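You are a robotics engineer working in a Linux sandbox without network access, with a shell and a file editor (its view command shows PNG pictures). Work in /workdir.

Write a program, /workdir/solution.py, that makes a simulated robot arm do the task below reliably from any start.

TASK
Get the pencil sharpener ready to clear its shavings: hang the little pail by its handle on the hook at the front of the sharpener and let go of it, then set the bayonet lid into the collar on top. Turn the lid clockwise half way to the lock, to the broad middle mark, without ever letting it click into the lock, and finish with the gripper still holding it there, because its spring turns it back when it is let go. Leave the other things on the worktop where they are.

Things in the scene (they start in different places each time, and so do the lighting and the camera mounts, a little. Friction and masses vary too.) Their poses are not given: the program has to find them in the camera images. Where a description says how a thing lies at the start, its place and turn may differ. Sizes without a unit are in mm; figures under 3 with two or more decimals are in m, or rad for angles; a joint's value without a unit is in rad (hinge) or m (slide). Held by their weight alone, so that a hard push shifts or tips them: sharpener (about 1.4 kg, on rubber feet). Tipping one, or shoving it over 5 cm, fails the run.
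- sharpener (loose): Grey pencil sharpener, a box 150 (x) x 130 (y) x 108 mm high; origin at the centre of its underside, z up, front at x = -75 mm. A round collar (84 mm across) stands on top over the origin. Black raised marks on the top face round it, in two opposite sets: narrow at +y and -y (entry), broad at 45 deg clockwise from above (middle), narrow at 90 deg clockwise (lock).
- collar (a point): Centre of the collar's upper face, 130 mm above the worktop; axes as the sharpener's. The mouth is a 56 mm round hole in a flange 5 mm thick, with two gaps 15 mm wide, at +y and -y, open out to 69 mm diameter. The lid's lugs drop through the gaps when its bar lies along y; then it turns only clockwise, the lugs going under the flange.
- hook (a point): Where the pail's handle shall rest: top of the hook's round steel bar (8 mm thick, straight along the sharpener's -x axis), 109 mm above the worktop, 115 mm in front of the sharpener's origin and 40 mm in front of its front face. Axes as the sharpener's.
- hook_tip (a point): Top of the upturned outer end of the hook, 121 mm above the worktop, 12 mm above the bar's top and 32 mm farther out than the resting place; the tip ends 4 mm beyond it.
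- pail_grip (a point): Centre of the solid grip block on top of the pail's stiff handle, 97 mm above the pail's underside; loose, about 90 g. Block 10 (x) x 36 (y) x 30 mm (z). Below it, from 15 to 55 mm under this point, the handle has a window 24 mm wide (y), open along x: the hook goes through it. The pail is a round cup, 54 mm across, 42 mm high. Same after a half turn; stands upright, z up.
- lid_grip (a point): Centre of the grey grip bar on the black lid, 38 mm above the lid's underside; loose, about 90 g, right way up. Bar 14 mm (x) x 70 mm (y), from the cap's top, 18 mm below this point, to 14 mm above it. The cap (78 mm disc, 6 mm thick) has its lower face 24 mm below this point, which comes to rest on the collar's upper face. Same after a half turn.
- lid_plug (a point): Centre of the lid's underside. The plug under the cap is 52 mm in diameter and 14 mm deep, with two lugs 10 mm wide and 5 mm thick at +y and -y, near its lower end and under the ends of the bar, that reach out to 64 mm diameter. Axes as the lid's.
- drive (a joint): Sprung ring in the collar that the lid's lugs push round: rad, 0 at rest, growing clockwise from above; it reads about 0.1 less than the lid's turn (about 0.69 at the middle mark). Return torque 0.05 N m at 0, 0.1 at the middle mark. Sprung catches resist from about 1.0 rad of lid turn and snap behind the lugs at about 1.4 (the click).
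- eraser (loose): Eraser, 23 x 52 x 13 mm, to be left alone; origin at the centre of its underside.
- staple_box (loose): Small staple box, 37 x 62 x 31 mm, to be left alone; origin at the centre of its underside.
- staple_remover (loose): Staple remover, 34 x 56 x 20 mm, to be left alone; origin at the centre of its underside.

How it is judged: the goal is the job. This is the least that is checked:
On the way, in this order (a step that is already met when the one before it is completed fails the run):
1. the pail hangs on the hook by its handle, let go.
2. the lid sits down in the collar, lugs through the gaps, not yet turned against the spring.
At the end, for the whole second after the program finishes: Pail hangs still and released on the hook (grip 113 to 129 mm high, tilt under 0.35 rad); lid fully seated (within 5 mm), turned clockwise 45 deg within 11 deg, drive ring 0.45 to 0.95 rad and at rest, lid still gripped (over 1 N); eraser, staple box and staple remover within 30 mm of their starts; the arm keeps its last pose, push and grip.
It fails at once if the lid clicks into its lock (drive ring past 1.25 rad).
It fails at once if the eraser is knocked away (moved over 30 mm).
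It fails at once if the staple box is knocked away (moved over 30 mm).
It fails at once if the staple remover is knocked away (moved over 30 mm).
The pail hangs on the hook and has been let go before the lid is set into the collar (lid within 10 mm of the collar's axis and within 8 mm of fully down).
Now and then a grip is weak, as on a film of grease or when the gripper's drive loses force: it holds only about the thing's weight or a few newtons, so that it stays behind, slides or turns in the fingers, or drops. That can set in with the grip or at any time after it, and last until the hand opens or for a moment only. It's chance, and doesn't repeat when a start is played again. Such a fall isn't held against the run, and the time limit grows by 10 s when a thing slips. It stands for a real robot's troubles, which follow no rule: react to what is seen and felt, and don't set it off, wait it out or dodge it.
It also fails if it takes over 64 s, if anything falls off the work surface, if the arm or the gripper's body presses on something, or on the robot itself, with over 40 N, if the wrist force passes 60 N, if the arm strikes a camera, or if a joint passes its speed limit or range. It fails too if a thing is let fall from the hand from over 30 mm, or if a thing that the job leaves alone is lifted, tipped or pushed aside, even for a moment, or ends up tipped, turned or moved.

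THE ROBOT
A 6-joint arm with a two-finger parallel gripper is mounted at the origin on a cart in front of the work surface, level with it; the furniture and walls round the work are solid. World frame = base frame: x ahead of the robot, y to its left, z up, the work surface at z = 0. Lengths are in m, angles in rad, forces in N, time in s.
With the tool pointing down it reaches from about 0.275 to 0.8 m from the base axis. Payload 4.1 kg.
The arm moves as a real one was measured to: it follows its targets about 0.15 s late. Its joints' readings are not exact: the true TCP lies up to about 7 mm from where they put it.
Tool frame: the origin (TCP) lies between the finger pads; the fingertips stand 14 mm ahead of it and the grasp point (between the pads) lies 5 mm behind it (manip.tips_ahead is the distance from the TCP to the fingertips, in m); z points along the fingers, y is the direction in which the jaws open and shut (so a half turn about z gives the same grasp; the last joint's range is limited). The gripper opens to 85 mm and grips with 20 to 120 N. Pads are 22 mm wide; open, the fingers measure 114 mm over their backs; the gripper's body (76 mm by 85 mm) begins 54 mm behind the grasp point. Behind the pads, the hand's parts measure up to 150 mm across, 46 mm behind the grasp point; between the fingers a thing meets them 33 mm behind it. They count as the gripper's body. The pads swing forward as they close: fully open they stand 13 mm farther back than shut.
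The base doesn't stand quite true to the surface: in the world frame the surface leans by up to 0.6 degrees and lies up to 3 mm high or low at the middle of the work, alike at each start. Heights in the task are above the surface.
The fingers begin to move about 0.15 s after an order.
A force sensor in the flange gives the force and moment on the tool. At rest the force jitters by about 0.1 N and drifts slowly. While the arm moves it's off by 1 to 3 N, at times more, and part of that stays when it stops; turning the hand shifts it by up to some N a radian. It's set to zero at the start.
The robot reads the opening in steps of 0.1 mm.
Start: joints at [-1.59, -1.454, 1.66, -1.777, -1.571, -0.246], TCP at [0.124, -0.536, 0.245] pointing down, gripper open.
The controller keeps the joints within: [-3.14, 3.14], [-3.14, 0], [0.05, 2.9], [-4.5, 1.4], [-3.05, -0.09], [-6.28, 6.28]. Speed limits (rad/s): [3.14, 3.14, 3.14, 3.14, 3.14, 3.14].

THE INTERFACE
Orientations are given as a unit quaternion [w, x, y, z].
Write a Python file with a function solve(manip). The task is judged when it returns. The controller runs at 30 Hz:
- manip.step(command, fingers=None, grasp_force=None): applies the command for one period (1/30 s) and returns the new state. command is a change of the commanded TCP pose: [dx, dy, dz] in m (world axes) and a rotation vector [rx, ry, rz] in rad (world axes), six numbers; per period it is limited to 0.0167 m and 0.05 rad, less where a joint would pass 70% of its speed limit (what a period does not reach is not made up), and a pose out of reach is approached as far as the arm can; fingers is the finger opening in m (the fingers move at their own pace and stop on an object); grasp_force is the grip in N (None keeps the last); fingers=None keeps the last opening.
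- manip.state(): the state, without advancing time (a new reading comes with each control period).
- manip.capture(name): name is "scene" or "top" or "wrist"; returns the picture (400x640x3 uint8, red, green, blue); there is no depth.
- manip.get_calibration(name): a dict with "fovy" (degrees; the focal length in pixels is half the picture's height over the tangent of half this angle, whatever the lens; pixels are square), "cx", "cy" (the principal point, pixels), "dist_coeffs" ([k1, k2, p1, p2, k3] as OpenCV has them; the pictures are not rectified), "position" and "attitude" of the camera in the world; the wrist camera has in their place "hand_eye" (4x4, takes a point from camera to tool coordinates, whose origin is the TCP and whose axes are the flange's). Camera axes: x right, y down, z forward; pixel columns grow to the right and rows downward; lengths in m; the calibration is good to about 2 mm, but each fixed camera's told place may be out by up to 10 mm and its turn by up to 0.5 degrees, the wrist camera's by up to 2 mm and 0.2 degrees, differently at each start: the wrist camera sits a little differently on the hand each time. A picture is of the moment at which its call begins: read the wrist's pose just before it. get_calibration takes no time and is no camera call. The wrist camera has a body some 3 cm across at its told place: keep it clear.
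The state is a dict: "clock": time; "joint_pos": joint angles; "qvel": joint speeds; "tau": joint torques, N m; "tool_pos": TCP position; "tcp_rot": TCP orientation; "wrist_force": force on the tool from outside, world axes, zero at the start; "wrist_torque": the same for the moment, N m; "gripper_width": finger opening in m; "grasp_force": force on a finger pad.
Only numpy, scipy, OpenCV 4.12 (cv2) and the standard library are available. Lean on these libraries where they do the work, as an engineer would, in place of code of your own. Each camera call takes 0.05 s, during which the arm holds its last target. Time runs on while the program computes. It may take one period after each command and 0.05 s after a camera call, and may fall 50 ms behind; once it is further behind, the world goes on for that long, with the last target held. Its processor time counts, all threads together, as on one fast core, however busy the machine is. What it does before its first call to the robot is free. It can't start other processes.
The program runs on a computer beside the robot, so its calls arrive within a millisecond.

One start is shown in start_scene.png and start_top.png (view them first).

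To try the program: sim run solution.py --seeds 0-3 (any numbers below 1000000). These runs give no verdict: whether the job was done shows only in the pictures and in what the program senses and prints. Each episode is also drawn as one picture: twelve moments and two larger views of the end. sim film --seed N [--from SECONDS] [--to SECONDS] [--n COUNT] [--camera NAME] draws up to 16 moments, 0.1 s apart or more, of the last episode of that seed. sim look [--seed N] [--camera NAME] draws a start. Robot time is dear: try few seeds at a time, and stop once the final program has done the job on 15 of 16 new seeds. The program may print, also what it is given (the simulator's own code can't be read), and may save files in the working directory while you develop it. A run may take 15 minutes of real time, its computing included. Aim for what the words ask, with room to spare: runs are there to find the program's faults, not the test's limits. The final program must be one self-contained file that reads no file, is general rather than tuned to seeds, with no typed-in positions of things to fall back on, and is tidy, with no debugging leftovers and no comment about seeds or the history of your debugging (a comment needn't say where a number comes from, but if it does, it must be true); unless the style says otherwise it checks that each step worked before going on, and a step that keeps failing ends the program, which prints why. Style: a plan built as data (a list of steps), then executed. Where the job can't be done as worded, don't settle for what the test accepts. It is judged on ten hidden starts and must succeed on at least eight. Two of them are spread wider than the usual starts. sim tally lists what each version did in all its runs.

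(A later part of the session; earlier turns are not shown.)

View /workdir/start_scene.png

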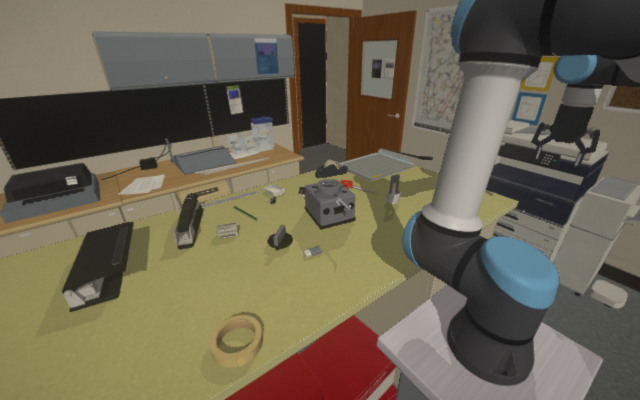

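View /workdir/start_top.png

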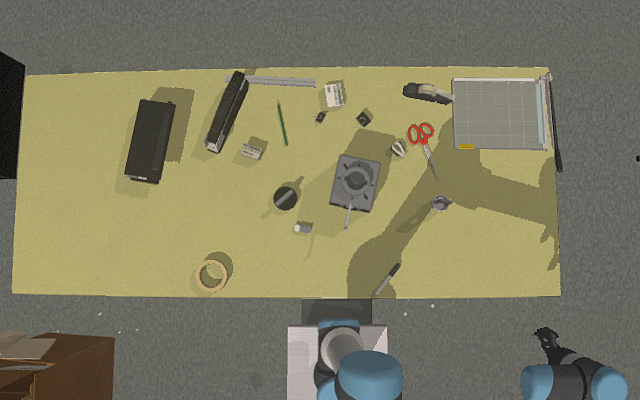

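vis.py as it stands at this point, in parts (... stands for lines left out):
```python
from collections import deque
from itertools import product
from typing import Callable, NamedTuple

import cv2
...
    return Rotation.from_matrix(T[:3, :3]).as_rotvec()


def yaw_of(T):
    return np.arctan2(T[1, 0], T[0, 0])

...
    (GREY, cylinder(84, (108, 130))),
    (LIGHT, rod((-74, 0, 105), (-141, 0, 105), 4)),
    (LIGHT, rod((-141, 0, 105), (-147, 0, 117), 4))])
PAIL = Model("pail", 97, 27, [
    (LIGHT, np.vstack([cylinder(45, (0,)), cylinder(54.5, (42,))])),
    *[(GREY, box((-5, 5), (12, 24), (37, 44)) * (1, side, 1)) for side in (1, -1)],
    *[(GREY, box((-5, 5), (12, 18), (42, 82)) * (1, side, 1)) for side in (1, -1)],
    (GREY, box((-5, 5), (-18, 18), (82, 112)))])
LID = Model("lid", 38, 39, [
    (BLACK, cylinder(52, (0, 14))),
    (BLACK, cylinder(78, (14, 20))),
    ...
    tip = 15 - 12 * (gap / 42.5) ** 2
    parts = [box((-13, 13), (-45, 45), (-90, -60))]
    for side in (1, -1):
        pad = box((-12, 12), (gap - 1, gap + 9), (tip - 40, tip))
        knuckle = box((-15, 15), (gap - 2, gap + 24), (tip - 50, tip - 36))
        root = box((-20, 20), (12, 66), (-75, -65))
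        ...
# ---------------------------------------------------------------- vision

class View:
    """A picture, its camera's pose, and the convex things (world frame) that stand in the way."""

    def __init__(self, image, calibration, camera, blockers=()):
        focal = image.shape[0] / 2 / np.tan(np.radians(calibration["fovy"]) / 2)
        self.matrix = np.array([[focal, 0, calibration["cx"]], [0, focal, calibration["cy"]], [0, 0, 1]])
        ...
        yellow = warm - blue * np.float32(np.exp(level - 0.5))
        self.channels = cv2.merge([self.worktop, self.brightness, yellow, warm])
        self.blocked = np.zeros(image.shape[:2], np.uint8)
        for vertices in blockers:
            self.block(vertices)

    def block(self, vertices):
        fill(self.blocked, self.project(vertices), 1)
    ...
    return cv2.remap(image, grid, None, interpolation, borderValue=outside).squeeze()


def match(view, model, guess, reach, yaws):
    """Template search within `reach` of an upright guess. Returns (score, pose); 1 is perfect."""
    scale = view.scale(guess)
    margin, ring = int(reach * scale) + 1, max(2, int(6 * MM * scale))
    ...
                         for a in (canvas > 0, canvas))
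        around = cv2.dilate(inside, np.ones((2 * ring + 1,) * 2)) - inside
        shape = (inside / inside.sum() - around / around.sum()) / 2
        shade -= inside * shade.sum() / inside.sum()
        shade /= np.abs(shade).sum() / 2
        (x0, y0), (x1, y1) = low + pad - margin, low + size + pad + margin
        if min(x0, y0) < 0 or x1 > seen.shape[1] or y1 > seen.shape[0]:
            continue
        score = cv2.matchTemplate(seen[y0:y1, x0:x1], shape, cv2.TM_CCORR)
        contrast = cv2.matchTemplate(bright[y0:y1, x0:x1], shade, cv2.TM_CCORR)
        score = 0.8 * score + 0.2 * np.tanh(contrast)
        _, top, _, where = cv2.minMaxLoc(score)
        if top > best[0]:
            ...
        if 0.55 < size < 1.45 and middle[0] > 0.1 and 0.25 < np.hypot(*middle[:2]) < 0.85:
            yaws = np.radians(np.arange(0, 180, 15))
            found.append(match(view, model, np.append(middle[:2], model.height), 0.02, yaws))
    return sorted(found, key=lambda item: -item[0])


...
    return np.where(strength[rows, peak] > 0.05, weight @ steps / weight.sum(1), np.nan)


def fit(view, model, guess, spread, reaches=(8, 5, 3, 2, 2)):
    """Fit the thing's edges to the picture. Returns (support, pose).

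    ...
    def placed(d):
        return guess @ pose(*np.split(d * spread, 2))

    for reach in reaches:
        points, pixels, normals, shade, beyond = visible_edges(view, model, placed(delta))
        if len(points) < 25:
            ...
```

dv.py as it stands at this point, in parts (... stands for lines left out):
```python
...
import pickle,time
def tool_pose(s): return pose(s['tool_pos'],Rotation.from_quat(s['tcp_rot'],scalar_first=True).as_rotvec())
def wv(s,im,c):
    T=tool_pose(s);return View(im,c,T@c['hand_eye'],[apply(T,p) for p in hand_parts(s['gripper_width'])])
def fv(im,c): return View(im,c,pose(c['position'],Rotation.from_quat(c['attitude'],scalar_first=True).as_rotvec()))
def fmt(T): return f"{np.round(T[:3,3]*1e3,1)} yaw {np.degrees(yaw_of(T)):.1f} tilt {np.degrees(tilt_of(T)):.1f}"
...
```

```bash
cd /workdir; python3 - <<'E'
s=open('vis.py').read()
a=s.index('PAIL = Model');b=s.index("LID = Model")
s=s[:a]+'''PAIL = Model("pail", 97, 27, [
    (LIGHT, np.vstack([cylinder(43.3, (0,)), cylinder(53.5, (42,))])),
    *[(GREY, box((-5, 5), (12, 23), (38, 44)) * (1, side, 1)) for side in (1, -1)],
    *[(GREY, box((-5, 5), (13, 17.5), (42, 84)) * (1, side, 1)) for side in (1, -1)],
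    (GREY, box((-5, 5), (-17.5, 17.5), (82, 112), 1.5))])
'''+s[b:]
s=s.replace("(gap - 1, gap + 9)","(gap - 1, gap + 12)")
s=s.replace('''def match(view, model, guess, reach, yaws):
    """Template search within `reach` of an upright guess. Returns (score, pose); 1 is perfect."""''','''def match(view, model, guess, reach, yaws, on_grey=False):
    """Template search for the upright thing within `reach` of a point. Returns (score up to 1, pose).

    On the worktop its outline counts most; on a grey ground only light and dark can be used.
    """''')
s=s.replace('''        shade -= inside * shade.sum() / inside.sum()
''','''        area = inside + around * on_grey
        shade += (GREY + 2) * around * on_grey
        shade -= area * shade.sum() / area.sum()
''')
s=s.replace("score = 0.8 * score + 0.2 * np.tanh(contrast)","score = np.tanh(contrast) if on_grey else 0.8 * score + 0.2 * np.tanh(contrast)")
s=s.replace('''    return sorted(found, key=lambda item: -item[0])''','''    return [T for score, T in sorted(found, key=lambda item: -item[0]) if score > 0.35]''')
s='''"""Hang the pail on the sharpener's hook, then seat the bayonet lid and hold it at the middle mark.

The top camera finds the three things roughly. The wrist camera then measures them by fitting the
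edges of their known shapes. The held thing and its destination are measured with the same camera
at the same turn of the hand, so that errors of the camera's mount cancel. PLAN, at the end of the
file, lists the steps and what is done when one of them goes wrong.
"""
'''+s.replace("from collections import deque","from collections import Counter, deque").replace("Callable, NamedTuple","Callable, NamedTuple, Optional")
open('vis.py','w').write(s)
E
cat > ctl.py <<'E'


# ---------------------------------------------------------------- the arm

RATE = 30
GRIP_FORCE = 40.0
EMPTY = 3 * MM          # fingers that have closed further than this hold nothing


class Trouble(Exception):
    """A step did not work."""


def profile(distance, angle, speed, spin, acceleration=1.2, spin_up=5.0):
    """Fraction of a move done at each period: smooth ramps about a stretch at the peak rate."""
    push = max(distance / acceleration, angle / spin_up, 1e-3)
    cruise = max(distance / speed, angle / spin, np.sqrt(push))
    ramp = max(2, int(np.ceil(push / cruise * RATE)))
    rates = np.convolve(np.ones(int(np.ceil(cruise * RATE))), np.hanning(ramp + 2)[1:-1])
    return np.cumsum(rates) / rates.sum()


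def between(start, goal, fractions):
    """Poses along the straight way from start to goal."""
    turn = rotvec_of(goal @ inv(start))
    for fraction in fractions:
        T = pose(rotvec=fraction * turn) @ start
        T[:3, 3] = start[:3, 3] + fraction * (goal - start)[:3, 3]
        yield T


def apart(A, B):
    """Distance and angle between two poses."""
    return np.linalg.norm((A - B)[:3, 3]), np.linalg.norm(rotvec_of(A @ inv(B)))


class Arm:
    """Smooth, guarded moves of the hand, and pictures with their camera poses."""

    def __init__(self, manip):
        self.manip = manip
        self.state = manip.state()
        self.target = self.tool
        self.hand_eye = manip.get_calibration("wrist")["hand_eye"]
        self.opening = None
        self.holding = False        # moves stop if the hand comes empty
        self.firm_width = None      # if set, they also stop when the grip slackens or is forced open
        # The force reading drifts as the hand turns, so only its recent changes are used.
        self.forces = deque([self.state["wrist_force"]], 10)

    @property
    def tool(self):
        return pose(self.state["tool_pos"], quat_to_rotvec(self.state["tcp_rot"]))

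    @property
    def width(self):
        return self.state["gripper_width"]

    def tick(self, target=None):
        target = self.target if target is None else target
        command = np.r_[(target - self.target)[:3, 3], rotvec_of(target @ inv(self.target))]
        self.state = self.manip.step(command, self.opening, GRIP_FORCE)
        self.target = target
        self.forces.append(self.state["wrist_force"])

    def wait(self, seconds):
        for _ in range(round(seconds * RATE)):
            self.tick()

    def check_grip(self):
        if self.holding and self.width < EMPTY:
            raise Trouble("the hand has come empty")
        force = self.state["grasp_force"]
        if self.firm_width and (abs(self.width - self.firm_width) > 2 * MM or force < 0.3 * GRIP_FORCE):
            raise Trouble(f"the grip is weak ({force:.1f} N at {self.width / MM:.1f} mm)")

    def halt(self):
        """Bring the target, which runs ahead, back to where the hand is."""
        distance, angle = apart(self.target, self.tool)
        count = 1 + int(max(distance / 0.014, angle / 0.045))
        for target in between(self.target, self.tool, np.arange(1, count + 1) / count):
            self.tick(target)
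        self.wait(0.2)

    def move(self, goal, speed=0.4, spin=1.35, settle=True, knock=14.0):
        """Move straight at the given peak rates; a sudden force of `knock` ends the move."""
        for target in between(self.target, goal, profile(*apart(self.target, goal), speed, spin)):
            self.guarded_tick(target, knock)
        for _ in range(RATE if settle else 0):
            distance, angle = apart(self.tool, goal)
            if distance < 0.3 * MM and angle < 0.002:
                return
            self.guarded_tick(goal, knock)
        if settle and distance > 3 * MM:
            self.target = self.tool
            raise Trouble("the arm did not reach its target")

    def guarded_tick(self, target, knock):
        self.tick(target)
        self.check_grip()
        if np.linalg.norm(self.forces[-1] - self.forces[0]) > knock:
            self.halt()
            self.forces = deque([self.state["wrist_force"]], 10)
            raise Trouble("the hand met something")

    def creep(self, goal, seconds, touched):
        """Move evenly towards a goal, but stop as soon as `touched` says so. Returns whether it did."""
        count = int(np.ceil(seconds * RATE))
        for target in between(self.target, goal, np.minimum(np.arange(1, count + 8) / count, 1)):
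            self.tick(target)
            self.check_grip()
            if touched():
                self.halt()
                return True
        return False

    def lower(self, depth, speed, limit):
        """Go down by at most `depth`, until something pushes back with `limit`."""
        rest = np.mean(list(self.forces)[-3:], axis=0)[2]
        return self.creep(shifted(self.target, dz=-depth), depth / speed, lambda: self.forces[-1][2] - rest > limit)

    def fingers(self, opening):
        """Work the fingers and wait until they stand still."""
        self.opening, self.holding, self.firm_width = opening, False, None
        self.wait(0.25)
        widths = deque([np.inf], 4)
        for _ in range(2 * RATE):
            self.tick()
            widths.append(self.width)
            if np.ptp(widths) < 0.25 * MM:
                return

    def look(self):
        self.state = self.manip.state()
        image, tool = self.manip.capture("wrist"), self.tool
        view = View(image, self.manip.get_calibration("wrist"), tool @ self.hand_eye)
        for part in hand_parts(self.width):
            view.block(apply(tool, part))
        return view

    def look_from_top(self):
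        calibration = self.manip.get_calibration("top")
        camera = pose(calibration["position"], quat_to_rotvec(calibration["attitude"]))
        return View(self.manip.capture("top"), calibration, camera)

    def camera_over(self, T, z, yaw):
        """The hand's pose at height z that puts the wrist camera straight above T."""
        offset = apply(hand_down((0, 0, 0), yaw), self.hand_eye[:3, 3])
        return hand_down(np.append(T[:2, 3] - offset[:2], z), yaw)


# ---------------------------------------------------------------- the job

class Grasp(NamedTuple):
    thickness: float    # between the pads
    opening: float      # on the way in
    above: float        # TCP over the thing's grip point


GRASPS = {PAIL: Grasp(10 * MM, 34 * MM, 6 * MM), LID: Grasp(14 * MM, 38 * MM, 3 * MM)}
TRAVEL_Z = 0.19         # TCP height at which the empty hand clears the job's things
LIFT = 0.06             # carries a thing over the small things on the worktop
MIN_SUPPORT = 0.45

# Places of the pail's and the lid's grip points, from the collar, in the sharpener's axes.
# When threading, the handle's window is level with the hook and its upturned tip.
PAIL_BEFORE_HOOK = np.array([-175, 0, 16]) * MM
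PAIL_THREADED = np.array([-115, 0, 16]) * MM
PAIL_HANGING = np.array([-115, 0, -6]) * MM
LID_OVER_COLLAR = np.array([0, 0, 62]) * MM
LID_SEATED = np.array([0, 0, 24]) * MM
LID_TURN = np.radians(45)       # clockwise
TURN_TORQUE = 0.12              # a rise this large near the mark is more than the return spring

# Uncertainty of a guess along (m) and about (rad) the thing's own x, y, z.
STANDING = (0.01, 0.01, 0.006, 0.004, 0.004, 0.2)
SEEN_BEFORE = (0.002, 0.002, 0.002, 0.002, 0.002, 0.02)
IN_HAND = (0.002, 0.006, 0.006, 0.05, 0.004, 0.02)
LOOSE = (0.008, 0.008, 0.008, 0.1, 0.1, 0.1)
ALL_YAWS = np.radians(np.arange(0, 180, 10))


def checked_fit(view, model, guesses, spread):
    """The best fit from several guesses; it must explain the picture."""
    support, T = max((fit(view, model, guess, spread) for guess in guesses), key=lambda result: result[0])
    if support < MIN_SUPPORT:
        raise Trouble(f"the {model.name} is not seen where expected (edge support {support:.2f})")
    return T


def nearest_half_turn(yaw, other):
    return other + wrap(yaw - other, np.pi)


class Job:
    """What is known about the scene, and the actions that the plan is made of."""

    def __init__(self, manip):
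        self.arm = Arm(manip)
        self.start_yaw = yaw_of(self.arm.tool)
        self.leads = {}         # for each thing, the places still to be tried
        self.poses = {}         # for each thing, its world pose as last known
        self.held = None        # the thing in the hand
        self.in_hand = None     # its pose in the tool frame, now and when it was gripped
        self.as_gripped = None
        self.trail = []         # the hand's waypoints since the grip

    # ---- helpers

    @property
    def work_yaw(self):
        """The hand's turn at the sharpener: jaws along the sharpener's x."""
        return nearest_half_turn(yaw_of(self.poses[SHARPENER]) + np.pi / 2, self.start_yaw)

    def relative(self, T):
        """A pose in the sharpener's axes, from the collar."""
        return inv(self.poses[SHARPENER]) @ T

    def hand_for(self, place):
        """The hand's pose that puts the held thing at a place of the sharpener, square to it."""
        options = [self.poses[SHARPENER] @ upright(place, flip) @ inv(self.in_hand) for flip in (0, np.pi)]
        return min(options, key=lambda T: abs(wrap(yaw_of(T) - self.work_yaw)))

    def rise(self, z):
        if self.arm.target[2, 3] < z - MM:
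            self.arm.move(shifted(self.arm.target, dz=z - self.arm.target[2, 3]), 0.3, settle=False)

    def carry(self, goal, speed=0.3, **options):
        self.trail.append(self.arm.target)
        self.arm.move(goal, speed, **options)

    def hide(self, view, *models):
        """Mark the pixels that these things cover as telling nothing about others."""
        for model in models:
            for part in model.parts:
                view.block(apply(self.poses[model], part + np.sign(part - part.mean(0)) * 2 * MM))
        return view

    def measure_held(self):
        """Measure the held thing in the hand. Returns the view."""
        view, tool = self.arm.look(), self.arm.tool
        self.arm.check_grip()
        guesses = [tool @ self.in_hand]
        try:
            T = checked_fit(view, self.held, guesses, IN_HAND)
        except Trouble:
            T = checked_fit(view, self.held, [shifted(guesses[0], dz=dz * MM) for dz in (-16, -8, 8)], IN_HAND)
        self.poses[self.held], self.in_hand = T, inv(tool) @ T
        return view

    def check_hold(self):
        """The held thing must still sit as it was gripped. Returns the view."""
        view = self.measure_held()
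        slid, turned = apart(self.as_gripped, self.in_hand)
        if slid > 6 * MM or turned > 0.1:
            raise Trouble(f"the {self.held.name} slid {slid / MM:.0f} mm and turned {turned:.2f} rad in the fingers")
        return view

    def release(self, opening):
        self.poses[self.held] = self.arm.tool @ self.in_hand
        self.arm.fingers(opening)
        self.held = None
        self.arm.move(shifted(self.arm.target, dz=0.05), 0.15)

    # ---- finding things

    def survey(self):
        view = self.arm.look_from_top()
        self.leads = {model: candidates(view, model) for model in (SHARPENER, PAIL, LID)}
        if not self.leads[SHARPENER]:
            raise Trouble("the top camera shows no sharpener")
        self.poses[SHARPENER] = self.leads[SHARPENER][0]

    def measure_sharpener(self):
        guess = self.poses[SHARPENER]
        self.rise(TRAVEL_Z)
        self.arm.move(self.arm.camera_over(guess, TRAVEL_Z + 0.04, self.work_yaw))
        view = self.arm.look()
        _, guess = match(view, SHARPENER, guess[:3, 3], 0.03, yaw_of(guess) + np.radians(np.arange(-12, 13, 4)))
        self.poses[SHARPENER] = guess
        either_way = [guess @ upright((0, 0, 0), flip) for flip in (0, np.pi)]
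        self.poses[SHARPENER] = checked_fit(view, SHARPENER, either_way, STANDING)

    def search(self, model):
        """New leads for a thing, from a wide view over the place where it was last."""
        last = self.poses.get(model, self.poses[SHARPENER])
        self.arm.move(self.arm.camera_over(last, TRAVEL_Z + 0.1, self.work_yaw))
        view, leads = self.arm.look(), []
        if model is LID:
            score, T = match(view, LID, apply(self.poses[SHARPENER], LID_SEATED + (0, 0, 0.01)), 0.06, ALL_YAWS, True)
            leads = [T] if score > 0.6 else []
        return leads + candidates(self.hide(view, SHARPENER), model)

    def on_sharpener(self, T):
        return self.relative(T)[2, 3] > -0.01

    def find(self, model):
        """Go over the best lead for a thing and measure it there."""
        self.arm.opening = GRASPS[model].opening
        self.rise(TRAVEL_Z)
        self.leads[model] = self.leads[model] or self.search(model)
        if not self.leads[model]:
            raise Trouble(f"no upright {model.name} is to be seen")
        guess = self.leads[model].pop(0)
        height = max(TRAVEL_Z, guess[2, 3] + 0.07)
        self.arm.move(hand_down(np.append(guess[:2, 3], height), nearest_half_turn(yaw_of(guess) + np.pi / 2, self.work_yaw)))
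        view = self.arm.look()
        raised = self.on_sharpener(guess)
        _, guess = match(view, model, guess[:3, 3], 0.03, ALL_YAWS, raised)
        tilts = product((0, -0.3, 0.3), repeat=2) if raised else [(0, 0)]
        guesses = [guess @ pose(rotvec=(*tilt, 0)) for tilt in tilts]
        self.poses[model] = checked_fit(view, model, guesses, LOOSE if raised else STANDING)

    # ---- picking up and putting back

    def grasp_pose(self, model, back=0.0):
        options = [self.poses[model] @ hand_down((0, 0, GRASPS[model].above + back), yaw) for yaw in (np.pi / 2, -np.pi / 2)]
        return min(options, key=lambda T: abs(wrap(yaw_of(T) - self.work_yaw)) + 0.2 * apart(T, self.arm.target)[1])

    def grip(self, model):
        arm = self.arm
        arm.move(self.grasp_pose(model, 0.05))
        spread = LOOSE if self.on_sharpener(self.poses[model]) else STANDING
        self.poses[model] = checked_fit(arm.look(), model, [self.poses[model]], spread)
        arm.move(self.grasp_pose(model, 0.035), settle=False)
        arm.move(self.grasp_pose(model), 0.08, knock=10.0)
        arm.fingers(0.0)
        if abs(arm.width - GRASPS[model].thickness) > 2 * MM:
            raise Trouble(f"the fingers closed to {arm.width / MM:.1f} mm on the {model.name}")
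        self.held, self.trail = model, []
        self.in_hand = self.as_gripped = inv(arm.tool) @ self.poses[model]
        arm.holding, arm.firm_width = True, arm.width
        arm.check_grip()

    def lift(self):
        self.carry(shifted(self.arm.target, dz=LIFT), 0.2)
        self.check_hold()

    def free_hand(self, model):
        """Empty the hand without dropping anything, and note where to look for the thing."""
        arm = self.arm
        arm.firm_width = None
        if self.held is None:
            arm.fingers(GRASPS[model].opening)
            arm.move(shifted(arm.target, dz=0.04), 0.15)
            self.leads[model] = [self.poses[model]]
        elif arm.width < EMPTY:
            self.release(24 * MM)
            self.leads[model] = []
        else:
            if model is LID and self.in_collar(arm.tool @ self.in_hand):
                arm.move(self.hand_turned(np.radians(2)), spin=0.8)
            elif self.trail:
                self.put_back()
            self.release(GRASPS[model].opening)
            resting = self.poses[model].copy()
            if not self.on_sharpener(resting):
                resting[2, 3] = model.height
            self.leads[model] = [resting]

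    def put_back(self):
        """Retrace the way to where the held thing stood, and set it down by touch."""
        arm, origin = self.arm, self.trail[0]
        while len(self.trail) > 1:
            arm.move(self.trail[-1], 0.25, settle=False)
            self.trail.pop()
        arm.move(shifted(origin, dz=np.clip((arm.target - origin)[2, 3], 0, 0.03)), 0.15)
        arm.lower((arm.target - origin)[2, 3] + MM, 0.025, 4.0)

    # ---- the pail

    def carry_to_hook(self):
        goal = self.hand_for(PAIL_BEFORE_HOOK)
        x, y, _ = self.relative(self.arm.target)[:3, 3]
        if x > PAIL_BEFORE_HOOK[0]:
            # Keep wide of the sharpener's corner and of the hook until past its tip.
            berth = 0.07 if x < -0.11 else 0.115
            corner = self.hand_for(PAIL_BEFORE_HOOK + (0, np.clip(y, -berth, berth), 0))
            corner[2, 3] = self.arm.target[2, 3]
            self.carry(corner, settle=False)
        self.carry(goal)
        self.check_hold()

    def thread(self):
        self.arm.move(self.hand_for(PAIL_BEFORE_HOOK), settle=False)
        # From here on the hook is the nearest support, so a slack grip is no reason to go back.
        self.arm.firm_width = None
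        self.carry(self.hand_for(PAIL_THREADED), 0.07, knock=7.0)
        self.measure_held()

    def hang(self):
        arm = self.arm
        self.carry(self.hand_for(PAIL_HANGING + (0, 0, 3 * MM)), 0.05, knock=7.0)
        arm.lower(6 * MM, 0.006, 2.5)
        self.release(24 * MM)

    def leave_hook(self):
        """After trouble at the hook: let go if the hook is through the handle, else take the pail back."""
        if self.held is None:
            return
        place = self.relative(self.arm.tool @ self.in_hand)[:3, 3]
        if self.arm.width > EMPTY and self.over_hook(place):
            self.arm.lower(max(place[2] - PAIL_HANGING[2], 0) + 3 * MM, 0.015, 3.0)
            self.release(24 * MM)
        else:
            self.free_hand(PAIL)

    @staticmethod
    def over_hook(place):
        return -0.141 < place[0] < -0.09 and abs(place[1]) < 0.012

    def check_hanging(self):
        if not self.leads[PAIL] or self.on_sharpener(self.poses[PAIL]):
            self.leads[PAIL] = []
        x, y, z = self.relative(self.poses[PAIL])[:3, 3]
        if abs(y) > 0.02 or x < -0.165:
            raise Trouble("the pail is not at the hook")
        along = [max(x, -0.138), -0.115, -0.123, -0.131]
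        guesses = [self.poses[SHARPENER] @ pose((x, 0, PAIL_HANGING[2])) for x in along]
        for attempt in range(3):
            try:
                self.poses[PAIL] = checked_fit(self.arm.look(), PAIL, guesses, LOOSE)
                break
            except Trouble:
                if attempt == 2:
                    raise
                self.arm.wait(0.4)
        place = self.relative(self.poses[PAIL])[:3, 3]
        if not self.over_hook(place) or abs(place[2] - PAIL_HANGING[2]) > 8 * MM or tilt_of(self.poses[PAIL]) > 0.3:
            raise Trouble("the pail does not hang on the hook")

    # ---- the lid

    def in_collar(self, T):
        error = self.relative(T)[:3, 3] - LID_SEATED
        return np.hypot(*error[:2]) < 6 * MM and abs(error[2]) < 5 * MM

    def lid_is_out(self):
        return not self.in_collar(self.poses[LID])

    def lid_angle(self, T):
        """How far the lid is turned clockwise from the entry marks."""
        return wrap(LID_TURN - yaw_of(self.relative(T)) - 2 * LID_TURN, np.pi) + LID_TURN

    def hand_turned(self, angle):
        """The hand's pose with the held lid turned about its own axis to a clockwise angle."""
        lid = self.arm.target @ self.in_hand
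        return lid @ upright((0, 0, 0), self.lid_angle(lid) - angle) @ inv(self.in_hand)

    def measure_at_collar(self):
        view = self.hide(self.check_hold(), LID, PAIL)
        self.poses[SHARPENER] = checked_fit(view, SHARPENER, [self.poses[SHARPENER]], SEEN_BEFORE)

    def carry_to_collar(self):
        goal = self.hand_for(LID_OVER_COLLAR)
        self.carry(shifted(self.arm.target, dz=max((goal - self.arm.target)[2, 3], 0)), settle=False)
        self.carry(goal)
        self.measure_at_collar()

    def seat(self):
        arm = self.arm
        if self.lid_is_out():
            self.carry(self.hand_for(LID_SEATED + (0, 0, 19 * MM)), 0.1, knock=8.0)
        depth = self.relative(arm.target @ self.in_hand)[2, 3] - LID_SEATED[2]
        if arm.lower(max(depth, 0) + 4 * MM, 0.015, 4.0):
            arm.move(shifted(arm.target, dz=0.5 * MM))
        self.check_hold()
        if self.lid_is_out():
            raise Trouble("the lid did not go down into the collar")

    def turn(self):
        arm = self.arm
        arm.move(self.hand_turned(LID_TURN - np.radians(8)), spin=0.6)
        spring = arm.state["wrist_torque"][2]
        # Forcing the lid against anything firmer than its spring would twist the sharpener on its feet.
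        arm.creep(self.hand_turned(LID_TURN), 1.2, lambda: arm.state["wrist_torque"][2] - spring > TURN_TORQUE)

    def check_turned(self):
        self.arm.wait(0.4)
        self.measure_at_collar()
        angle = self.lid_angle(self.poses[LID])
        if self.lid_is_out() or abs(angle - LID_TURN) > np.radians(6):
            raise Trouble(f"the lid is not seated at the mark (turned {np.degrees(angle):.0f} deg)")
        self.arm.tick()
        self.arm.check_grip()
        print(f"the lid is held at {np.degrees(angle):.1f} deg")


# ---------------------------------------------------------------- the plan

class Step(NamedTuple):
    name: str
    action: Callable
    recover: Optional[Callable] = None      # done after trouble, before going on at `resume`
    resume: Optional[str] = None            # by default the step itself
    needed: Callable = lambda job: True
    tries: int = 4


def on(action, model):
    return lambda job: action(job, model)


RETAKE_PAIL = dict(recover=on(Job.free_hand, PAIL), resume="find the pail")
LEAVE_HOOK = dict(recover=Job.leave_hook, resume="check that the pail hangs")
RETAKE_LID = dict(recover=on(Job.free_hand, LID), resume="find the lid")

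PLAN = [
    Step("survey the worktop", Job.survey),
    Step("measure the sharpener", Job.measure_sharpener),
    Step("find the pail", on(Job.find, PAIL), tries=6),
    Step("grip the pail", on(Job.grip, PAIL), **RETAKE_PAIL),
    Step("lift the pail", Job.lift, **RETAKE_PAIL),
    Step("carry the pail to the hook", Job.carry_to_hook, **RETAKE_PAIL),
    Step("thread the handle onto the hook", Job.thread, **LEAVE_HOOK),
    Step("hang the pail and let go", Job.hang, **LEAVE_HOOK),
    Step("check that the pail hangs", Job.check_hanging, resume="find the pail"),
    Step("find the lid", on(Job.find, LID), tries=6),
    Step("grip the lid", on(Job.grip, LID), **RETAKE_LID),
    Step("lift the lid", Job.lift, needed=Job.lid_is_out, **RETAKE_LID),
    Step("carry the lid over the collar", Job.carry_to_collar, needed=Job.lid_is_out, **RETAKE_LID),
    Step("seat the lid", Job.seat, **RETAKE_LID),
    Step("turn the lid to the middle mark", Job.turn, **RETAKE_LID),
    Step("check the lid and the grip", Job.check_turned, **RETAKE_LID),
]


def attempt(job, name, action):
    """Run an action and report on it. Returns whether it worked."""
    try:
        action(job)
    except Trouble as trouble:
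        print(f"{job.arm.state['clock']:5.1f} s  {name}: {trouble}")
        return False
    return True


def solve(manip):
    job, failures, index = Job(manip), Counter(), 0
    names = [step.name for step in PLAN]
    while index < len(PLAN):
        step = PLAN[index]
        if not step.needed(job) or attempt(job, step.name, step.action):
            index += 1
            continue
        failures[step.name] += 1
        if failures[step.name] >= step.tries:
            print(f"giving up: '{step.name}' failed {step.tries} times")
            return
        if step.recover and not any(attempt(job, "recover", step.recover) for _ in range(3)):
            print(f"giving up: could not recover from '{step.name}'")
            return
        index = names.index(step.resume or step.name)
    print(f"{job.arm.state['clock']:5.1f} s  done")
E
python3 - <<'E'
s=open('/workdir/vis.py').read()
s=s.replace('''def yaw_of(T):''','''def quat_to_rotvec(quat):
    return Rotation.from_quat(quat, scalar_first=True).as_rotvec()


def yaw_of(T):''')
s=s.replace("def __init__(self, image, calibration, camera, blockers=()):","def __init__(self, image, calibration, camera):").replace('''        for vertices in blockers:
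            self.block(vertices)
''','').replace('"""A picture, its camera\'s pose, and the convex things (world frame) that stand in the way."""','"""A picture with its camera\'s pose, and a mask of the pixels that something else covers."""')
s=s.replace("def fit(view, model, guess, spread, reaches=(8, 5, 3, 2, 2)):","def fit(view, model, guess, spread):").replace("for reach in reaches:","for reach in (10, 7, 5, 3, 2, 2):")
open('/workdir/vis.py','w').write(s)
s=open('/workdir/dv.py').read()
s=s.replace("return View(im,c,T@c['hand_eye'],[apply(T,p) for p in hand_parts(s['gripper_width'])])","v=View(im,c,T@c['hand_eye']);[v.block(apply(T,p)) for p in hand_parts(s['gripper_width'])];return v")
open('/workdir/dv.py','w').write(s)
s=open('/workdir/ctl.py').read()
s=s.replace("wrap(LID_TURN - yaw_of(self.relative(T)) - 2 * LID_TURN, np.pi) + LID_TURN","nearest_half_turn(-yaw_of(self.relative(T)), LID_TURN)")
# leads are cleared once a thing is in the hand
s=s.replace("self.held, self.trail = model, []","self.held, self.trail, self.leads[model] = model, [], []")
s=s.replace('''        if not self.leads[PAIL] or self.on_sharpener(self.poses[PAIL]):
            self.leads[PAIL] = []
        x, y, z =''','''        x, y, _ =''')
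s=s.replace("for attempt in range(3):","for looks_left in (2, 1, 0):").replace("if attempt == 2:","if not looks_left:")
open('/workdir/ctl.py','w').write(s)
E
cat vis.py ctl.py harness.py > dev.py; sim run dev.py --seeds 4-9 | tee log.txt
```

```text
seed 4: ran (28.54 s, 0.38 s of it while the program computed)
  peaks (forces smoothed over 0.04 s; joint_speed as a share of its limit): {'wrist_N': 10.52, 'joint_speed': 0.54}
  printed:
       [3.1] sharpener sup 0.03 [594.  100.1 131.9] yaw 165.2 tilt [-0. -0.] | tool [78.1  4.5 98.1] w 85.4 F 0
       [3.1] sharpener sup 0.89 [594.  100.1 131.8] yaw -14.8 tilt [-0.1 -0. ] | tool [78.1  4.6 98.2] w 85.4 F 0
       [4.6] pail sup 0.98 [529.6 369.2  98. ] yaw 34.2 tilt [-0.  0.] | tool [ 9.9 -3.5 92.1] w 34.0 F 0
       [5.3] pail sup 0.99 [529.6 368.9  97.9] yaw 34.1 tilt [-0.1  0. ] | tool [ 0.3  0.1 56.4] w 34.0 F 0
       [7.7] pail sup 0.95 [530.1 369.3 156.7] yaw 34.1 tilt [-0.  -0.1] | tool [-0.  -0.8  6.8] w 9.2 F 45
       [9.4] pail sup 0.95 [424.8 145.1 147.9] yaw -14.8 tilt [0.  0.1] | tool [-0.2 -0.8  6.6] w 9.2 F 45
       [10.8] pail sup 0.74 [482.5 129.2 148.6] yaw -15.0 tilt [-0.  0.] | tool [ 0.  -0.8  5.7] w 9.2 F 45
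       [13.6] pail sup 0.85 [483.1 129.8 124.5] yaw -14.3 tilt [0.  0.3] | tool [-0.4 -1.1 56.4] w 23.9 F 0
       [13.6] pail sup 0.85 [483.1 129.8 124.5] yaw -14.3 tilt [0.  0.3] | tool [-0.4 -1.1 56.3] w 23.9 F 0
       [13.6] pail sup 0.24 [476.7 129.4 123.2] yaw -13.4 tilt [-6.4 -0.2] | tool [ 1.6  5.1 57.6] w 23.9 F 0
       [13.6] pail sup 0.12 [467.9 125.2 126. ] yaw -24.9 tilt [-7.8 -2.2] | tool [ 7.8 12.5 54.9] w 23.9 F 0
       [15.5] lid sup 0.54 [ 559.5 -281.5   37.1] yaw 52.4 tilt [-0. -0.] | tool [ 13.4  -0.9 152.9] w 38.0 F 0
       [16.5] lid sup 0.75 [ 559.  -281.1   37.7] yaw 52.8 tilt [-0.1 -0. ] | tool [-0.5 -0.1 52.6] w 38.0 F 0
       [18.8] lid sup 0.50 [ 558.9 -279.8   97.8] yaw 52.6 tilt [-1.4  1. ] | tool [-0.8 -1.   2.7] w 13.4 F 41
       [21.3] lid sup 0.86 [593.8  99.7 193.8] yaw -14.8 tilt [-0.1 -0.1] | tool [-0.7 -1.   2.6] w 13.4 F 41
       [21.3] sharpener sup 0.69 [593.9 100.3 131.4] yaw -14.7 tilt [-0.1 -0.1] | tool [ 0.6 -0.9 65. ] w 13.4 F 41
       [23.8] lid sup 0.83 [593.8 100.1 154.8] yaw -14.8 tilt [-0.1 -0.1] | tool [-0.6 -1.   2.2] w 13.4 F 41
       [27.2] lid sup 0.86 [593.6  99.8 154.7] yaw -58.4 tilt [-0.2 -0.1] | tool [-0.6 -1.1  2.3] w 13.4 F 41
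       [27.2] sharpener sup 0.80 [593.1  99.7 132. ] yaw -14.7 tilt [-0.1  0. ] | tool [ 0.5 -0.9 25. ] w 13.4 F 41
    the lid is held at 43.8 deg
     27.2 s  done
    d/run_2168821_890.pkl
seed 5: ran (57.54 s, 0.36 s of it while the program computed)
  peaks (forces smoothed over 0.04 s; joint_speed as a share of its limit): {'wrist_N': 24.01, 'joint_speed': 0.35}
  printed:
       [2.9] sharpener sup 0.05 [687.5  18.6 132.6] yaw 172.1 tilt [0. 0.] | tool [77.   7.8 97.3] w 85.4 F 0
       [2.9] sharpener sup 0.90 [687.4  18.7 132.6] yaw -7.9 tilt [-0.   0.1] | tool [77.   7.8 97.3] w 85.4 F 0
       [5.0] pail sup 0.71 [ 482.9 -365.4   99.9] yaw 151.3 tilt [-0.1  0.1] | tool [ 5.1 -3.7 90.2] w 34.0 F 0
       [5.7] pail sup 0.80 [ 482.8 -365.3  100.1] yaw 151.5 tilt [-0.1  0.1] | tool [ 0.1  0.  56. ] w 34.0 F 0
       [8.1] pail sup 0.95 [ 483.4 -364.9  160. ] yaw 151.4 tilt [0.3 0.7] | tool [-0.7 -0.3  5.8] w 9.2 F 43
       [10.3] pail sup 1.00 [514.1  42.6 148.3] yaw 172.0 tilt [-0.1  0.1] | tool [-0.8 -0.4  5.9] w 9.2 F 43
       [11.7] pail sup 0.79 [573.2  34.4 148.5] yaw 172.0 tilt [-0.1  0. ] | tool [-0.7 -0.4  5.8] w 9.2 F 43
       [14.6] pail sup 0.85 [573.7  34.9 125.1] yaw -7.5 tilt [0.1 0.7] | tool [-0.6 -0.6 56.3] w 23.9 F 0
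       [14.6] pail sup 0.85 [573.7  34.9 125.1] yaw -7.5 tilt [0.1 0.7] | tool [-0.6 -0.6 56.3] w 23.9 F 0
       [14.6] pail sup 0.25 [565.3  32.4 123.8] yaw -6.5 tilt [-8.2 -1.8] | tool [ 3.   7.4 57.6] w 23.9 F 0
       [14.6] pail sup 0.09 [556.9  30.1 125.8] yaw -8.3 tilt [-3.7 -4.5] | tool [ 6.4 15.4 55.5] w 23.9 F 0
       [16.5] lid sup 0.60 [423.9 193.5  35.5] yaw 72.2 tilt [-0.  -0.1] | tool [  2.9   2.3 154.5] w 38.0 F 0
       [17.4] lid sup 0.70 [423.6 193.3  36.9] yaw 73.1 tilt [-0.1 -0.1] | tool [-0.2  0.2 51.9] w 38.0 F 0
       [19.7] lid sup 0.52 [423.1 194.   97.2] yaw 72.7 tilt [-1.5  0.3] | tool [-0.7 -0.5  2.5] w 13.4 F 40
     20.8 s  carry the lid over the collar: the grip is weak (11.9 N at 13.8 mm)
       [26.3] lid sup 0.53 [424.8 193.8  35.6] yaw 72.6 tilt [-0.  -0.1] | tool [  1.5  -0.3 154.2] w 38.0 F 0
       [27.2] lid sup 0.70 [424.5 193.8  36.9] yaw 73.0 tilt [-0.1 -0.1] | tool [-0.2  0.1 51.9] w 38.0 F 0
       [29.6] lid sup 0.52 [424.1 194.4  97.1] yaw 72.5 tilt [-1.4  0.3] | tool [-0.6 -0.5  2.5] w 13.4 F 40
       [31.8] lid sup 0.30 [687.1  18.7 194.5] yaw -8.1 tilt [0.1 0.8] | tool [-0.5 -0.4  2.4] w 13.4 F 40
       [31.8] lid sup 0.30 [687.2  18.8 194.3] yaw -8.1 tilt [0.1 0.9] | tool [-0.6 -0.5  2.6] w 13.4 F 40
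       [31.8] lid sup 0.30 [687.1  18.7 194.4] yaw -8.1 tilt [0.1 0.9] | tool [-0.6 -0.5  2.5] w 13.4 F 40
       [31.8] lid sup 0.26 [687.1  18.7 194.6] yaw -8.1 tilt [0.1 0.8] | tool [-0.5 -0.4  2.3] w 13.4 F 40
     31.8 s  carry the lid over the collar: the lid is not seen where expected (edge support 0.30)
       [38.4] lid sup 0.50 [425.3 194.4  35.6] yaw 72.3 tilt [-0.  -0.1] | tool [  0.8  -0.2 154.2] w 38.0 F 0
       [39.3] lid sup 0.69 [425.  194.4  36.9] yaw 72.7 tilt [-0.1 -0.1] | tool [-0.2  0.1 51.8] w 38.0 F 0
       [41.7] lid sup 0.67 [424.5 195.   97.1] yaw 72.2 tilt [-1.4  0.3] | tool [-0.6 -0.5  2.5] w 13.4 F 40
       [43.9] lid sup 0.30 [687.2  18.7 194.5] yaw -8.1 tilt [0.1 0.8] | tool [-0.6 -0.5  2.4] w 13.4 F 40
       [43.9] lid sup 0.30 [687.2  18.8 194.3] yaw -8.1 tilt [0.1 1. ] | tool [-0.7 -0.5  2.6] w 13.4 F 40
       [43.9] lid sup 0.30 [687.2  18.8 194.4] yaw -8.1 tilt [0.1 1. ] | tool [-0.6 -0.5  2.5] w 13.4 F 40
       [43.9] lid sup 0.26 [687.2  18.7 194.5] yaw -8.1 tilt [0.1 0.8] | tool [-0.6 -0.5  2.3] w 13.4 F 40
     43.9 s  carry the lid over the collar: the lid is not seen where expected (edge support 0.30)
       [50.5] lid sup 0.51 [425.7 195.   35.5] yaw 72.0 tilt [-0.  -0.1] | tool [  0.9  -0.2 154.3] w 38.0 F 0
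       [51.5] lid sup 0.70 [425.4 194.9  36.9] yaw 72.3 tilt [-0.1 -0.1] | tool [-0.1  0.1 51.9] w 38.0 F 0
       [53.8] lid sup 0.64 [424.9 195.7  97.2] yaw 71.8 tilt [-1.4  0.3] | tool [-0.7 -0.6  2.5] w 13.7 F 17
       [56.1] lid sup 0.30 [687.1  18.8 194.5] yaw -8.1 tilt [0.1 0.9] | tool [-0.6 -0.5  2.4] w 13.7 F 17
       [56.1] lid sup 0.30 [687.2  18.8 194.3] yaw -8.1 tilt [0.1 1. ] | tool [-0.7 -0.5  2.6] w 13.7 F 17
       [56.1] lid sup 0.30 [687.1  18.8 194.4] yaw -8.1 tilt [0.1 1. ] | tool [-0.7 -0.5  2.6] w 13.7 F 17
       [56.1] lid sup 0.29 [687.1  18.7 194.6] yaw -8.1 tilt [0.1 0.9] | tool [-0.6 -0.5  2.3] w 13.7 F 17
     56.1 s  carry the lid over the collar: the lid is not seen where expected (edge support 0.30)
    giving up: 'carry the lid over the collar' failed 4 times
    d/run_2169447_753.pkl
seed 6: ran (23.17 s, 0.68 s of it while the program computed)
  peaks (forces smoothed over 0.04 s; joint_speed as a share of its limit): {'wrist_N': 1.95, 'joint_speed': 0.42}
  printed:
       [2.7] sharpener sup 0.90 [613.2 -13.3 135.1] yaw -4.7 tilt [-0.1  0.1] | tool [72.5 16.  94.9] w 85.4 F 0
       [2.7] sharpener sup 0.00 [613.2 -13.3 135.1] yaw 175.3 tilt [-0.1  0.1] | tool [72.5 16.  94.9] w 85.4 F 0
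       [6.0] pail sup 0.00 [125.8 464.7  97. ] yaw 0.0 tilt [0. 0.] | tool [-33.8 -32.4  93. ] w 34.0 F 0
      6.0 s  find the pail: the pail is not seen where expected (edge support 0.00)
       [8.7] pail sup 0.05 [792.2 -97.2 101. ] yaw 131.8 tilt [ 0.  -0.1] | tool [  0.2 -20.2  88.9] w 34.0 F 0
      8.7 s  find the pail: the pail is not seen where expected (edge support 0.05)
       [12.6] pail sup 0.00 [126.3 465.7  97. ] yaw 0.0 tilt [0. 0.] | tool [-33.8 -32.5  93. ] w 34.0 F 0
     12.6 s  find the pail: the pail is not seen where expected (edge support 0.00)
       [15.3] pail sup 0.13 [795.2 -95.5  98.6] yaw 130.4 tilt [ 0. -0.] | tool [ -4.5 -20.5  91.3] w 34.0 F 0
     15.3 s  find the pail: the pail is not seen where expected (edge support 0.13)
       [18.1] pail sup 0.10 [792.3 -95.4  97.7] yaw 53.1 tilt [0. 0.] | tool [  3.8 -19.4  92.2] w 34.0 F 0
     18.1 s  find the pail: the pail is not seen where expected (edge support 0.10)
       [21.8] pail sup 0.06 [178.9 404.1  97.3] yaw 141.9 tilt [0. 0.] | tool [ 36.7 -23.4  92.7] w 34.0 F 0
     21.8 s  find the pail: the pail is not seen where expected (edge support 0.06)
    giving up: 'find the pail' failed 6 times
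    d/run_2168610_786.pkl
seed 7: ran (27.75 s, 0.28 s of it while the program computed)
  peaks (forces smoothed over 0.04 s; joint_speed as a share of its limit): {'wrist_N': 9.45, 'joint_speed': 0.64}
  printed:
       [3.0] sharpener sup 0.00 [676.5 -28.8 134.1] yaw 170.2 tilt [-0.1  0. ] | tool [78.2 15.4 95.9] w 85.4 F 0
       [3.0] sharpener sup 0.89 [676.5 -28.8 134.1] yaw -9.8 tilt [-0.1  0. ] | tool [78.2 15.4 95.9] w 85.4 F 0
       [4.6] pail sup 0.91 [403.2 182.6 100.6] yaw 42.5 tilt [0.  0.1] | tool [ 0.4 -1.2 89.5] w 34.0 F 0
       [5.3] pail sup 0.94 [403.2 182.5 100.5] yaw 42.7 tilt [-0.   0.2] | tool [ 0.1  0.1 56.4] w 34.0 F 0
       [7.7] pail sup 0.93 [404.2 183.2 159.3] yaw 42.7 tilt [ 0.2 -0.1] | tool [ 0.2 -1.2  6.9] w 9.0 F 45
       [9.0] pail sup 0.93 [504.    1.4 149.7] yaw -9.7 tilt [0.  0.2] | tool [-0.2 -1.2  6.9] w 9.0 F 45
       [10.3] pail sup 0.74 [562.9  -9.3 150.7] yaw -9.8 tilt [-0.   0.1] | tool [-0.  -1.2  6. ] w 9.0 F 45
       [13.2] pail sup 0.82 [563.6  -8.5 126.5] yaw -9.4 tilt [0.3 0.8] | tool [-0.7 -1.5 57. ] w 23.9 F 0
       [13.2] pail sup 0.82 [563.6  -8.6 126.5] yaw -9.3 tilt [0.3 0.8] | tool [-0.7 -1.5 57. ] w 23.9 F 0
       [13.2] pail sup 0.40 [561.7  -8.2 127. ] yaw -18.5 tilt [-1.6  1.1] | tool [-0.7  0.4 56.5] w 23.9 F 0
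       [13.2] pail sup 0.03 [554.6 -10.3 130.9] yaw -8.9 tilt [-6.9  1.2] | tool [ 2.5  7.1 52.6] w 23.9 F 0
       [14.6] lid sup 0.70 [ 454.9 -188.2   37.8] yaw 34.8 tilt [-0.  0.] | tool [ -0.7   4.  152.2] w 38.0 F 0
       [15.5] lid sup 0.83 [ 454.7 -188.2   39.4] yaw 35.0 tilt [0.  0.1] | tool [-0.   0.1 51.6] w 38.0 F 0
       [17.8] lid sup 0.65 [ 455.5 -186.6   99.3] yaw 35.0 tilt [-0.8  1.3] | tool [-0.8 -1.6  2.8] w 13.3 F 41
       [19.9] lid sup 0.65 [676.2 -29.  195.9] yaw -9.7 tilt [0.  0.4] | tool [-0.7 -1.6  2.8] w 13.3 F 41
       [19.9] sharpener sup 0.73 [676.2 -28.6 133.6] yaw -9.7 tilt [-0.1 -0. ] | tool [ 0.5 -1.5 65.1] w 13.3 F 41
       [22.4] lid sup 0.71 [676.2 -28.7 157.2] yaw -9.8 tilt [-0.2 -0.3] | tool [-0.5 -1.5  2.2] w 13.3 F 41
       [26.4] lid sup 0.67 [676.4 -29.4 157. ] yaw -53.1 tilt [0.2 0. ] | tool [-0.7 -1.6  2.6] w 13.3 F 41
       [26.4] sharpener sup 0.72 [675.6 -29.8 134. ] yaw -9.7 tilt [-0.1  0. ] | tool [ 0.9 -1.6 25.5] w 13.3 F 41
    the lid is held at 43.4 deg
     26.4 s  done
    d/run_2168826_211.pkl
seed 8: ran (28.45 s, 0.12 s of it while the program computed)
  peaks (forces smoothed over 0.04 s; joint_speed as a share of its limit): {'wrist_N': 10.03, 'joint_speed': 0.32}
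  printed:
       [2.7] sharpener sup 0.91 [580.4  46.  133.9] yaw 9.4 tilt [0.  0.1] | tool [76.4 11.3 96. ] w 85.4 F 0
       [2.7] sharpener sup 0.00 [580.4  46.  133.9] yaw -170.6 tilt [0.  0.1] | tool [76.4 11.3 96. ] w 85.4 F 0
       [4.7] pail sup 0.76 [ 353.2 -320.4  101.3] yaw 4.2 tilt [0.1 0.1] | tool [-3.4 -1.  88.7] w 34.0 F 0
       [5.4] pail sup 0.85 [ 353.2 -320.3  101.5] yaw 4.4 tilt [0.1 0.1] | tool [-0.2 -0.  56.1] w 34.0 F 0
       [7.8] pail sup 1.00 [ 354.3 -319.6  161.5] yaw 4.6 tilt [0.1 0.5] | tool [-0.6 -1.2  5.7] w 9.2 F 45
       [9.6] pail sup 0.95 [407.8  17.6 148.7] yaw 9.1 tilt [0.  0.1] | tool [-0.9 -1.4  6.9] w 9.2 F 45
       [10.9] pail sup 0.73 [466.8  27.  151.4] yaw 9.1 tilt [0.1 0.1] | tool [-0.6 -1.4  5.4] w 9.2 F 45
       [13.8] pail sup 0.84 [467.1  27.8 126.5] yaw 9.6 tilt [-0.   0.9] | tool [-0.9 -1.6 56.2] w 23.9 F 0
       [13.8] pail sup 0.84 [467.1  27.8 126.5] yaw 9.6 tilt [-0.   0.9] | tool [-0.9 -1.6 56.2] w 23.9 F 0
       [13.8] pail sup 0.27 [458.8  23.5 123.1] yaw 11.1 tilt [-8.2 -3.7] | tool [ 2.   7.2 59.6] w 23.9 F 0
       [13.8] pail sup 0.09 [450.1  23.8 131.3] yaw 8.7 tilt [-0.4  0. ] | tool [ 0.2 15.8 51.4] w 23.9 F 0
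       [15.6] lid sup 0.76 [574.5 383.6  35.6] yaw 38.6 tilt [-0.1 -0. ] | tool [ -0.5  -3.  154.4] w 38.0 F 0
       [16.6] lid sup 0.91 [574.1 383.5  37.6] yaw 38.5 tilt [-0.2 -0. ] | tool [-0.1  0.2 51.2] w 38.0 F 0
       [18.9] lid sup 0.91 [575.2 384.8  97.9] yaw 38.0 tilt [-0.7  0.7] | tool [-0.3 -1.7  2.5] w 13.3 F 41
       [21.2] lid sup 0.91 [580.4  46.2 196. ] yaw 9.3 tilt [-0.   0.3] | tool [-0.1 -1.7  2.2] w 13.3 F 41
       [21.2] sharpener sup 0.82 [580.5  45.8 133.5] yaw 9.4 tilt [0.1 0.1] | tool [ 1.1 -1.8 64.7] w 13.3 F 41
       [23.8] lid sup 0.84 [580.5  45.7 156.9] yaw 9.3 tilt [ 0.1 -0.2] | tool [ 0.  -1.6  1.2] w 13.3 F 41
       [27.1] lid sup 0.93 [581.   45.2 156.6] yaw -33.9 tilt [0.1 0.1] | tool [-0.1 -1.7  1.8] w 13.3 F 41
       [27.1] sharpener sup 0.71 [580.5  44.7 134.2] yaw 9.4 tilt [0.  0.1] | tool [ 1.  -1.7 24.2] w 13.3 F 41
    the lid is held at 43.3 deg
     27.1 s  done
    d/run_2169321_511.pkl
seed 9: ran (43.22 s, 0.18 s of it while the program computed)
  peaks (forces smoothed over 0.04 s; joint_speed as a share of its limit): {'wrist_N': 17.42, 'joint_speed': 0.56}
  printed:
       [2.5] sharpener sup 0.90 [555.2 -95.3 134.9] yaw 9.1 tilt [-0.1  0.1] | tool [76.1 25.7 95.1] w 85.4 F 0
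       [2.5] sharpener sup 0.00 [555.2 -95.3 134.9] yaw -170.9 tilt [-0.1  0.1] | tool [76.2 25.8 95.1] w 85.4 F 0
       [4.1] pail sup 0.74 [ 427.5 -212.3  100.7] yaw 41.1 tilt [0. 0.] | tool [-11.1   8.2  89.4] w 34.0 F 0
       [5.4] pail sup 0.75 [ 427.4 -212.8  100.9] yaw 41.2 tilt [0.1 0.1] | tool [ 0.3  0.3 55.8] w 34.0 F 0
       [7.7] pail sup 0.70 [ 427.  -212.3  160. ] yaw 40.8 tilt [-0.1  0.3] | tool [-0.7 -0.1  6.6] w 9.2 F 43
       [9.3] pail sup 0.88 [ 382.4 -123.6  150.6] yaw 9.0 tilt [-0.  -0.2] | tool [-0.2 -0.1  6.7] w 9.2 F 42
       [10.7] pail sup 0.79 [ 441.4 -113.3  151.3] yaw 8.9 tilt [-0.1  0.4] | tool [-0.4 -0.1  6.1] w 9.2 F 42
       [13.7] pail sup 0.80 [ 441.6 -113.4  127.6] yaw 9.6 tilt [-0.1  0.7] | tool [-0.6 -0.1 55.9] w 23.9 F 0
       [13.7] pail sup 0.80 [ 441.6 -113.4  127.6] yaw 9.6 tilt [-0.1  0.7] | tool [-0.6 -0.1 55.9] w 23.9 F 0
       [13.7] pail sup 0.74 [ 441.6 -113.9  127.3] yaw 9.5 tilt [0.  0.2] | tool [-0.  -0.1 56.2] w 23.9 F 0
       [13.7] pail sup 0.10 [ 424.1 -115.   127.3] yaw 9.4 tilt [ 1.1 -0.9] | tool [-2.  17.4 56.2] w 23.9 F 0
       [15.4] lid sup 0.60 [399.5 211.8  38.4] yaw 15.5 tilt [-0. -0.] | tool [  5.7  11.5 151.6] w 38.0 F 0
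       [16.4] lid sup 0.70 [399.3 212.3  38.7] yaw 16.4 tilt [-0.1  0. ] | tool [-0.6 -0.  52.9] w 38.0 F 0
       [18.7] lid sup 0.39 [399.1 213.6  98.7] yaw 15.8 tilt [-0.9  2.6] | tool [-1.3 -0.2  2.7] w 13.3 F 40
       [18.7] lid sup 0.39 [399.1 213.6  98.5] yaw 15.9 tilt [-0.9  2.5] | tool [-1.3 -0.2  2.9] w 13.3 F 40
       [18.7] lid sup 0.39 [399.1 213.6  98.6] yaw 15.8 tilt [-0.9  2.6] | tool [-1.3 -0.2  2.8] w 13.3 F 40
       [18.7] lid sup 0.37 [399.  213.6  98.8] yaw 15.7 tilt [-0.9  2.7] | tool [-1.3 -0.1  2.6] w 13.3 F 40
     18.7 s  lift the lid: the lid is not seen where expected (edge support 0.39)
       [23.1] lid sup 0.61 [399.9 211.9  38.4] yaw 15.3 tilt [-0.1 -0. ] | tool [  0.4  -0.3 151.4] w 38.0 F 0
       [24.0] lid sup 0.71 [399.7 212.4  38.7] yaw 16.0 tilt [-0.2  0. ] | tool [-0.5 -0.  52.9] w 38.0 F 0
       [26.4] lid sup 0.37 [399.5 213.5  98.6] yaw 15.6 tilt [-0.8  2.1] | tool [-1.2 -0.2  2.8] w 13.3 F 40
       [26.4] lid sup 0.38 [399.6 213.5  98.5] yaw 15.7 tilt [-0.7  1.9] | tool [-1.2 -0.2  3. ] w 13.3 F 40
       [26.4] lid sup 0.37 [399.6 213.5  98.6] yaw 15.7 tilt [-0.7  1.9] | tool [-1.1 -0.2  2.9] w 13.3 F 40
       [26.4] lid sup 0.39 [399.5 213.5  98.8] yaw 15.6 tilt [-0.8  2. ] | tool [-1.2 -0.2  2.7] w 13.3 F 40
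     26.4 s  lift the lid: the lid is not seen where expected (edge support 0.39)
       [30.8] lid sup 0.61 [400.3 212.1  38.3] yaw 15.1 tilt [-0.1 -0. ] | tool [  0.3  -0.3 151.6] w 38.0 F 0
       [31.7] lid sup 0.67 [400.1 212.5  38.6] yaw 15.7 tilt [-0.2  0. ] | tool [-0.5 -0.  52.8] w 38.0 F 0
       [34.0] lid sup 0.34 [399.9 213.6  98.7] yaw 15.3 tilt [-0.8  2.1] | tool [-1.2 -0.1  2.7] w 13.3 F 40
       [34.0] lid sup 0.36 [399.9 213.7  98.5] yaw 15.2 tilt [-0.8  2.2] | tool [-1.2 -0.2  2.9] w 13.3 F 40
       [34.0] lid sup 0.34 [399.9 213.7  98.6] yaw 15.3 tilt [-0.8  2.2] | tool [-1.2 -0.2  2.8] w 13.3 F 40
       [34.0] lid sup 0.34 [399.9 213.6  98.8] yaw 15.3 tilt [-0.7  2. ] | tool [-1.1 -0.1  2.6] w 13.3 F 40
     34.0 s  lift the lid: the lid is not seen where expected (edge support 0.36)
       [38.5] lid sup 0.60 [400.8 212.2  38.1] yaw 14.8 tilt [-0.1 -0. ] | tool [  0.3  -0.3 151.6] w 38.0 F 0
       [39.4] lid sup 0.71 [400.6 212.6  38.6] yaw 15.4 tilt [-0.2 -0. ] | tool [-0.5  0.1 52.8] w 38.0 F 0
       [41.8] lid sup 0.39 [400.4 213.7  98.8] yaw 14.9 tilt [-0.8  2.1] | tool [-1.1 -0.1  2.6] w 13.3 F 41
       [41.8] lid sup 0.39 [400.4 213.8  98.5] yaw 15.0 tilt [-0.8  2.3] | tool [-1.2 -0.2  2.9] w 13.3 F 41
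       [41.8] lid sup 0.39 [400.4 213.8  98.6] yaw 15.0 tilt [-0.8  2.2] | tool [-1.2 -0.2  2.8] w 13.3 F 41
       [41.8] lid sup 0.37 [400.4 213.6  98.9] yaw 14.9 tilt [-0.7  1.9] | tool [-1.1 -0.1  2.5] w 13.3 F 41
     41.8 s  lift the lid: the lid is not seen where expected (edge support 0.39)
    giving up: 'lift the lid' failed 4 times
    d/run_2169694_885.pkl
seed 4 drawn, picture: /workdir/pics/film_14_4.png
seed 5 drawn, picture: /workdir/pics/film_14_5.png
seed 6 drawn, picture: /workdir/pics/film_14_6.png
seed 7 drawn, picture: /workdir/pics/film_14_7.png
seed 8 drawn, picture: /workdir/pics/film_14_8.png
seed 9 drawn, picture: /workdir/pics/film_14_9.png
6 run
```

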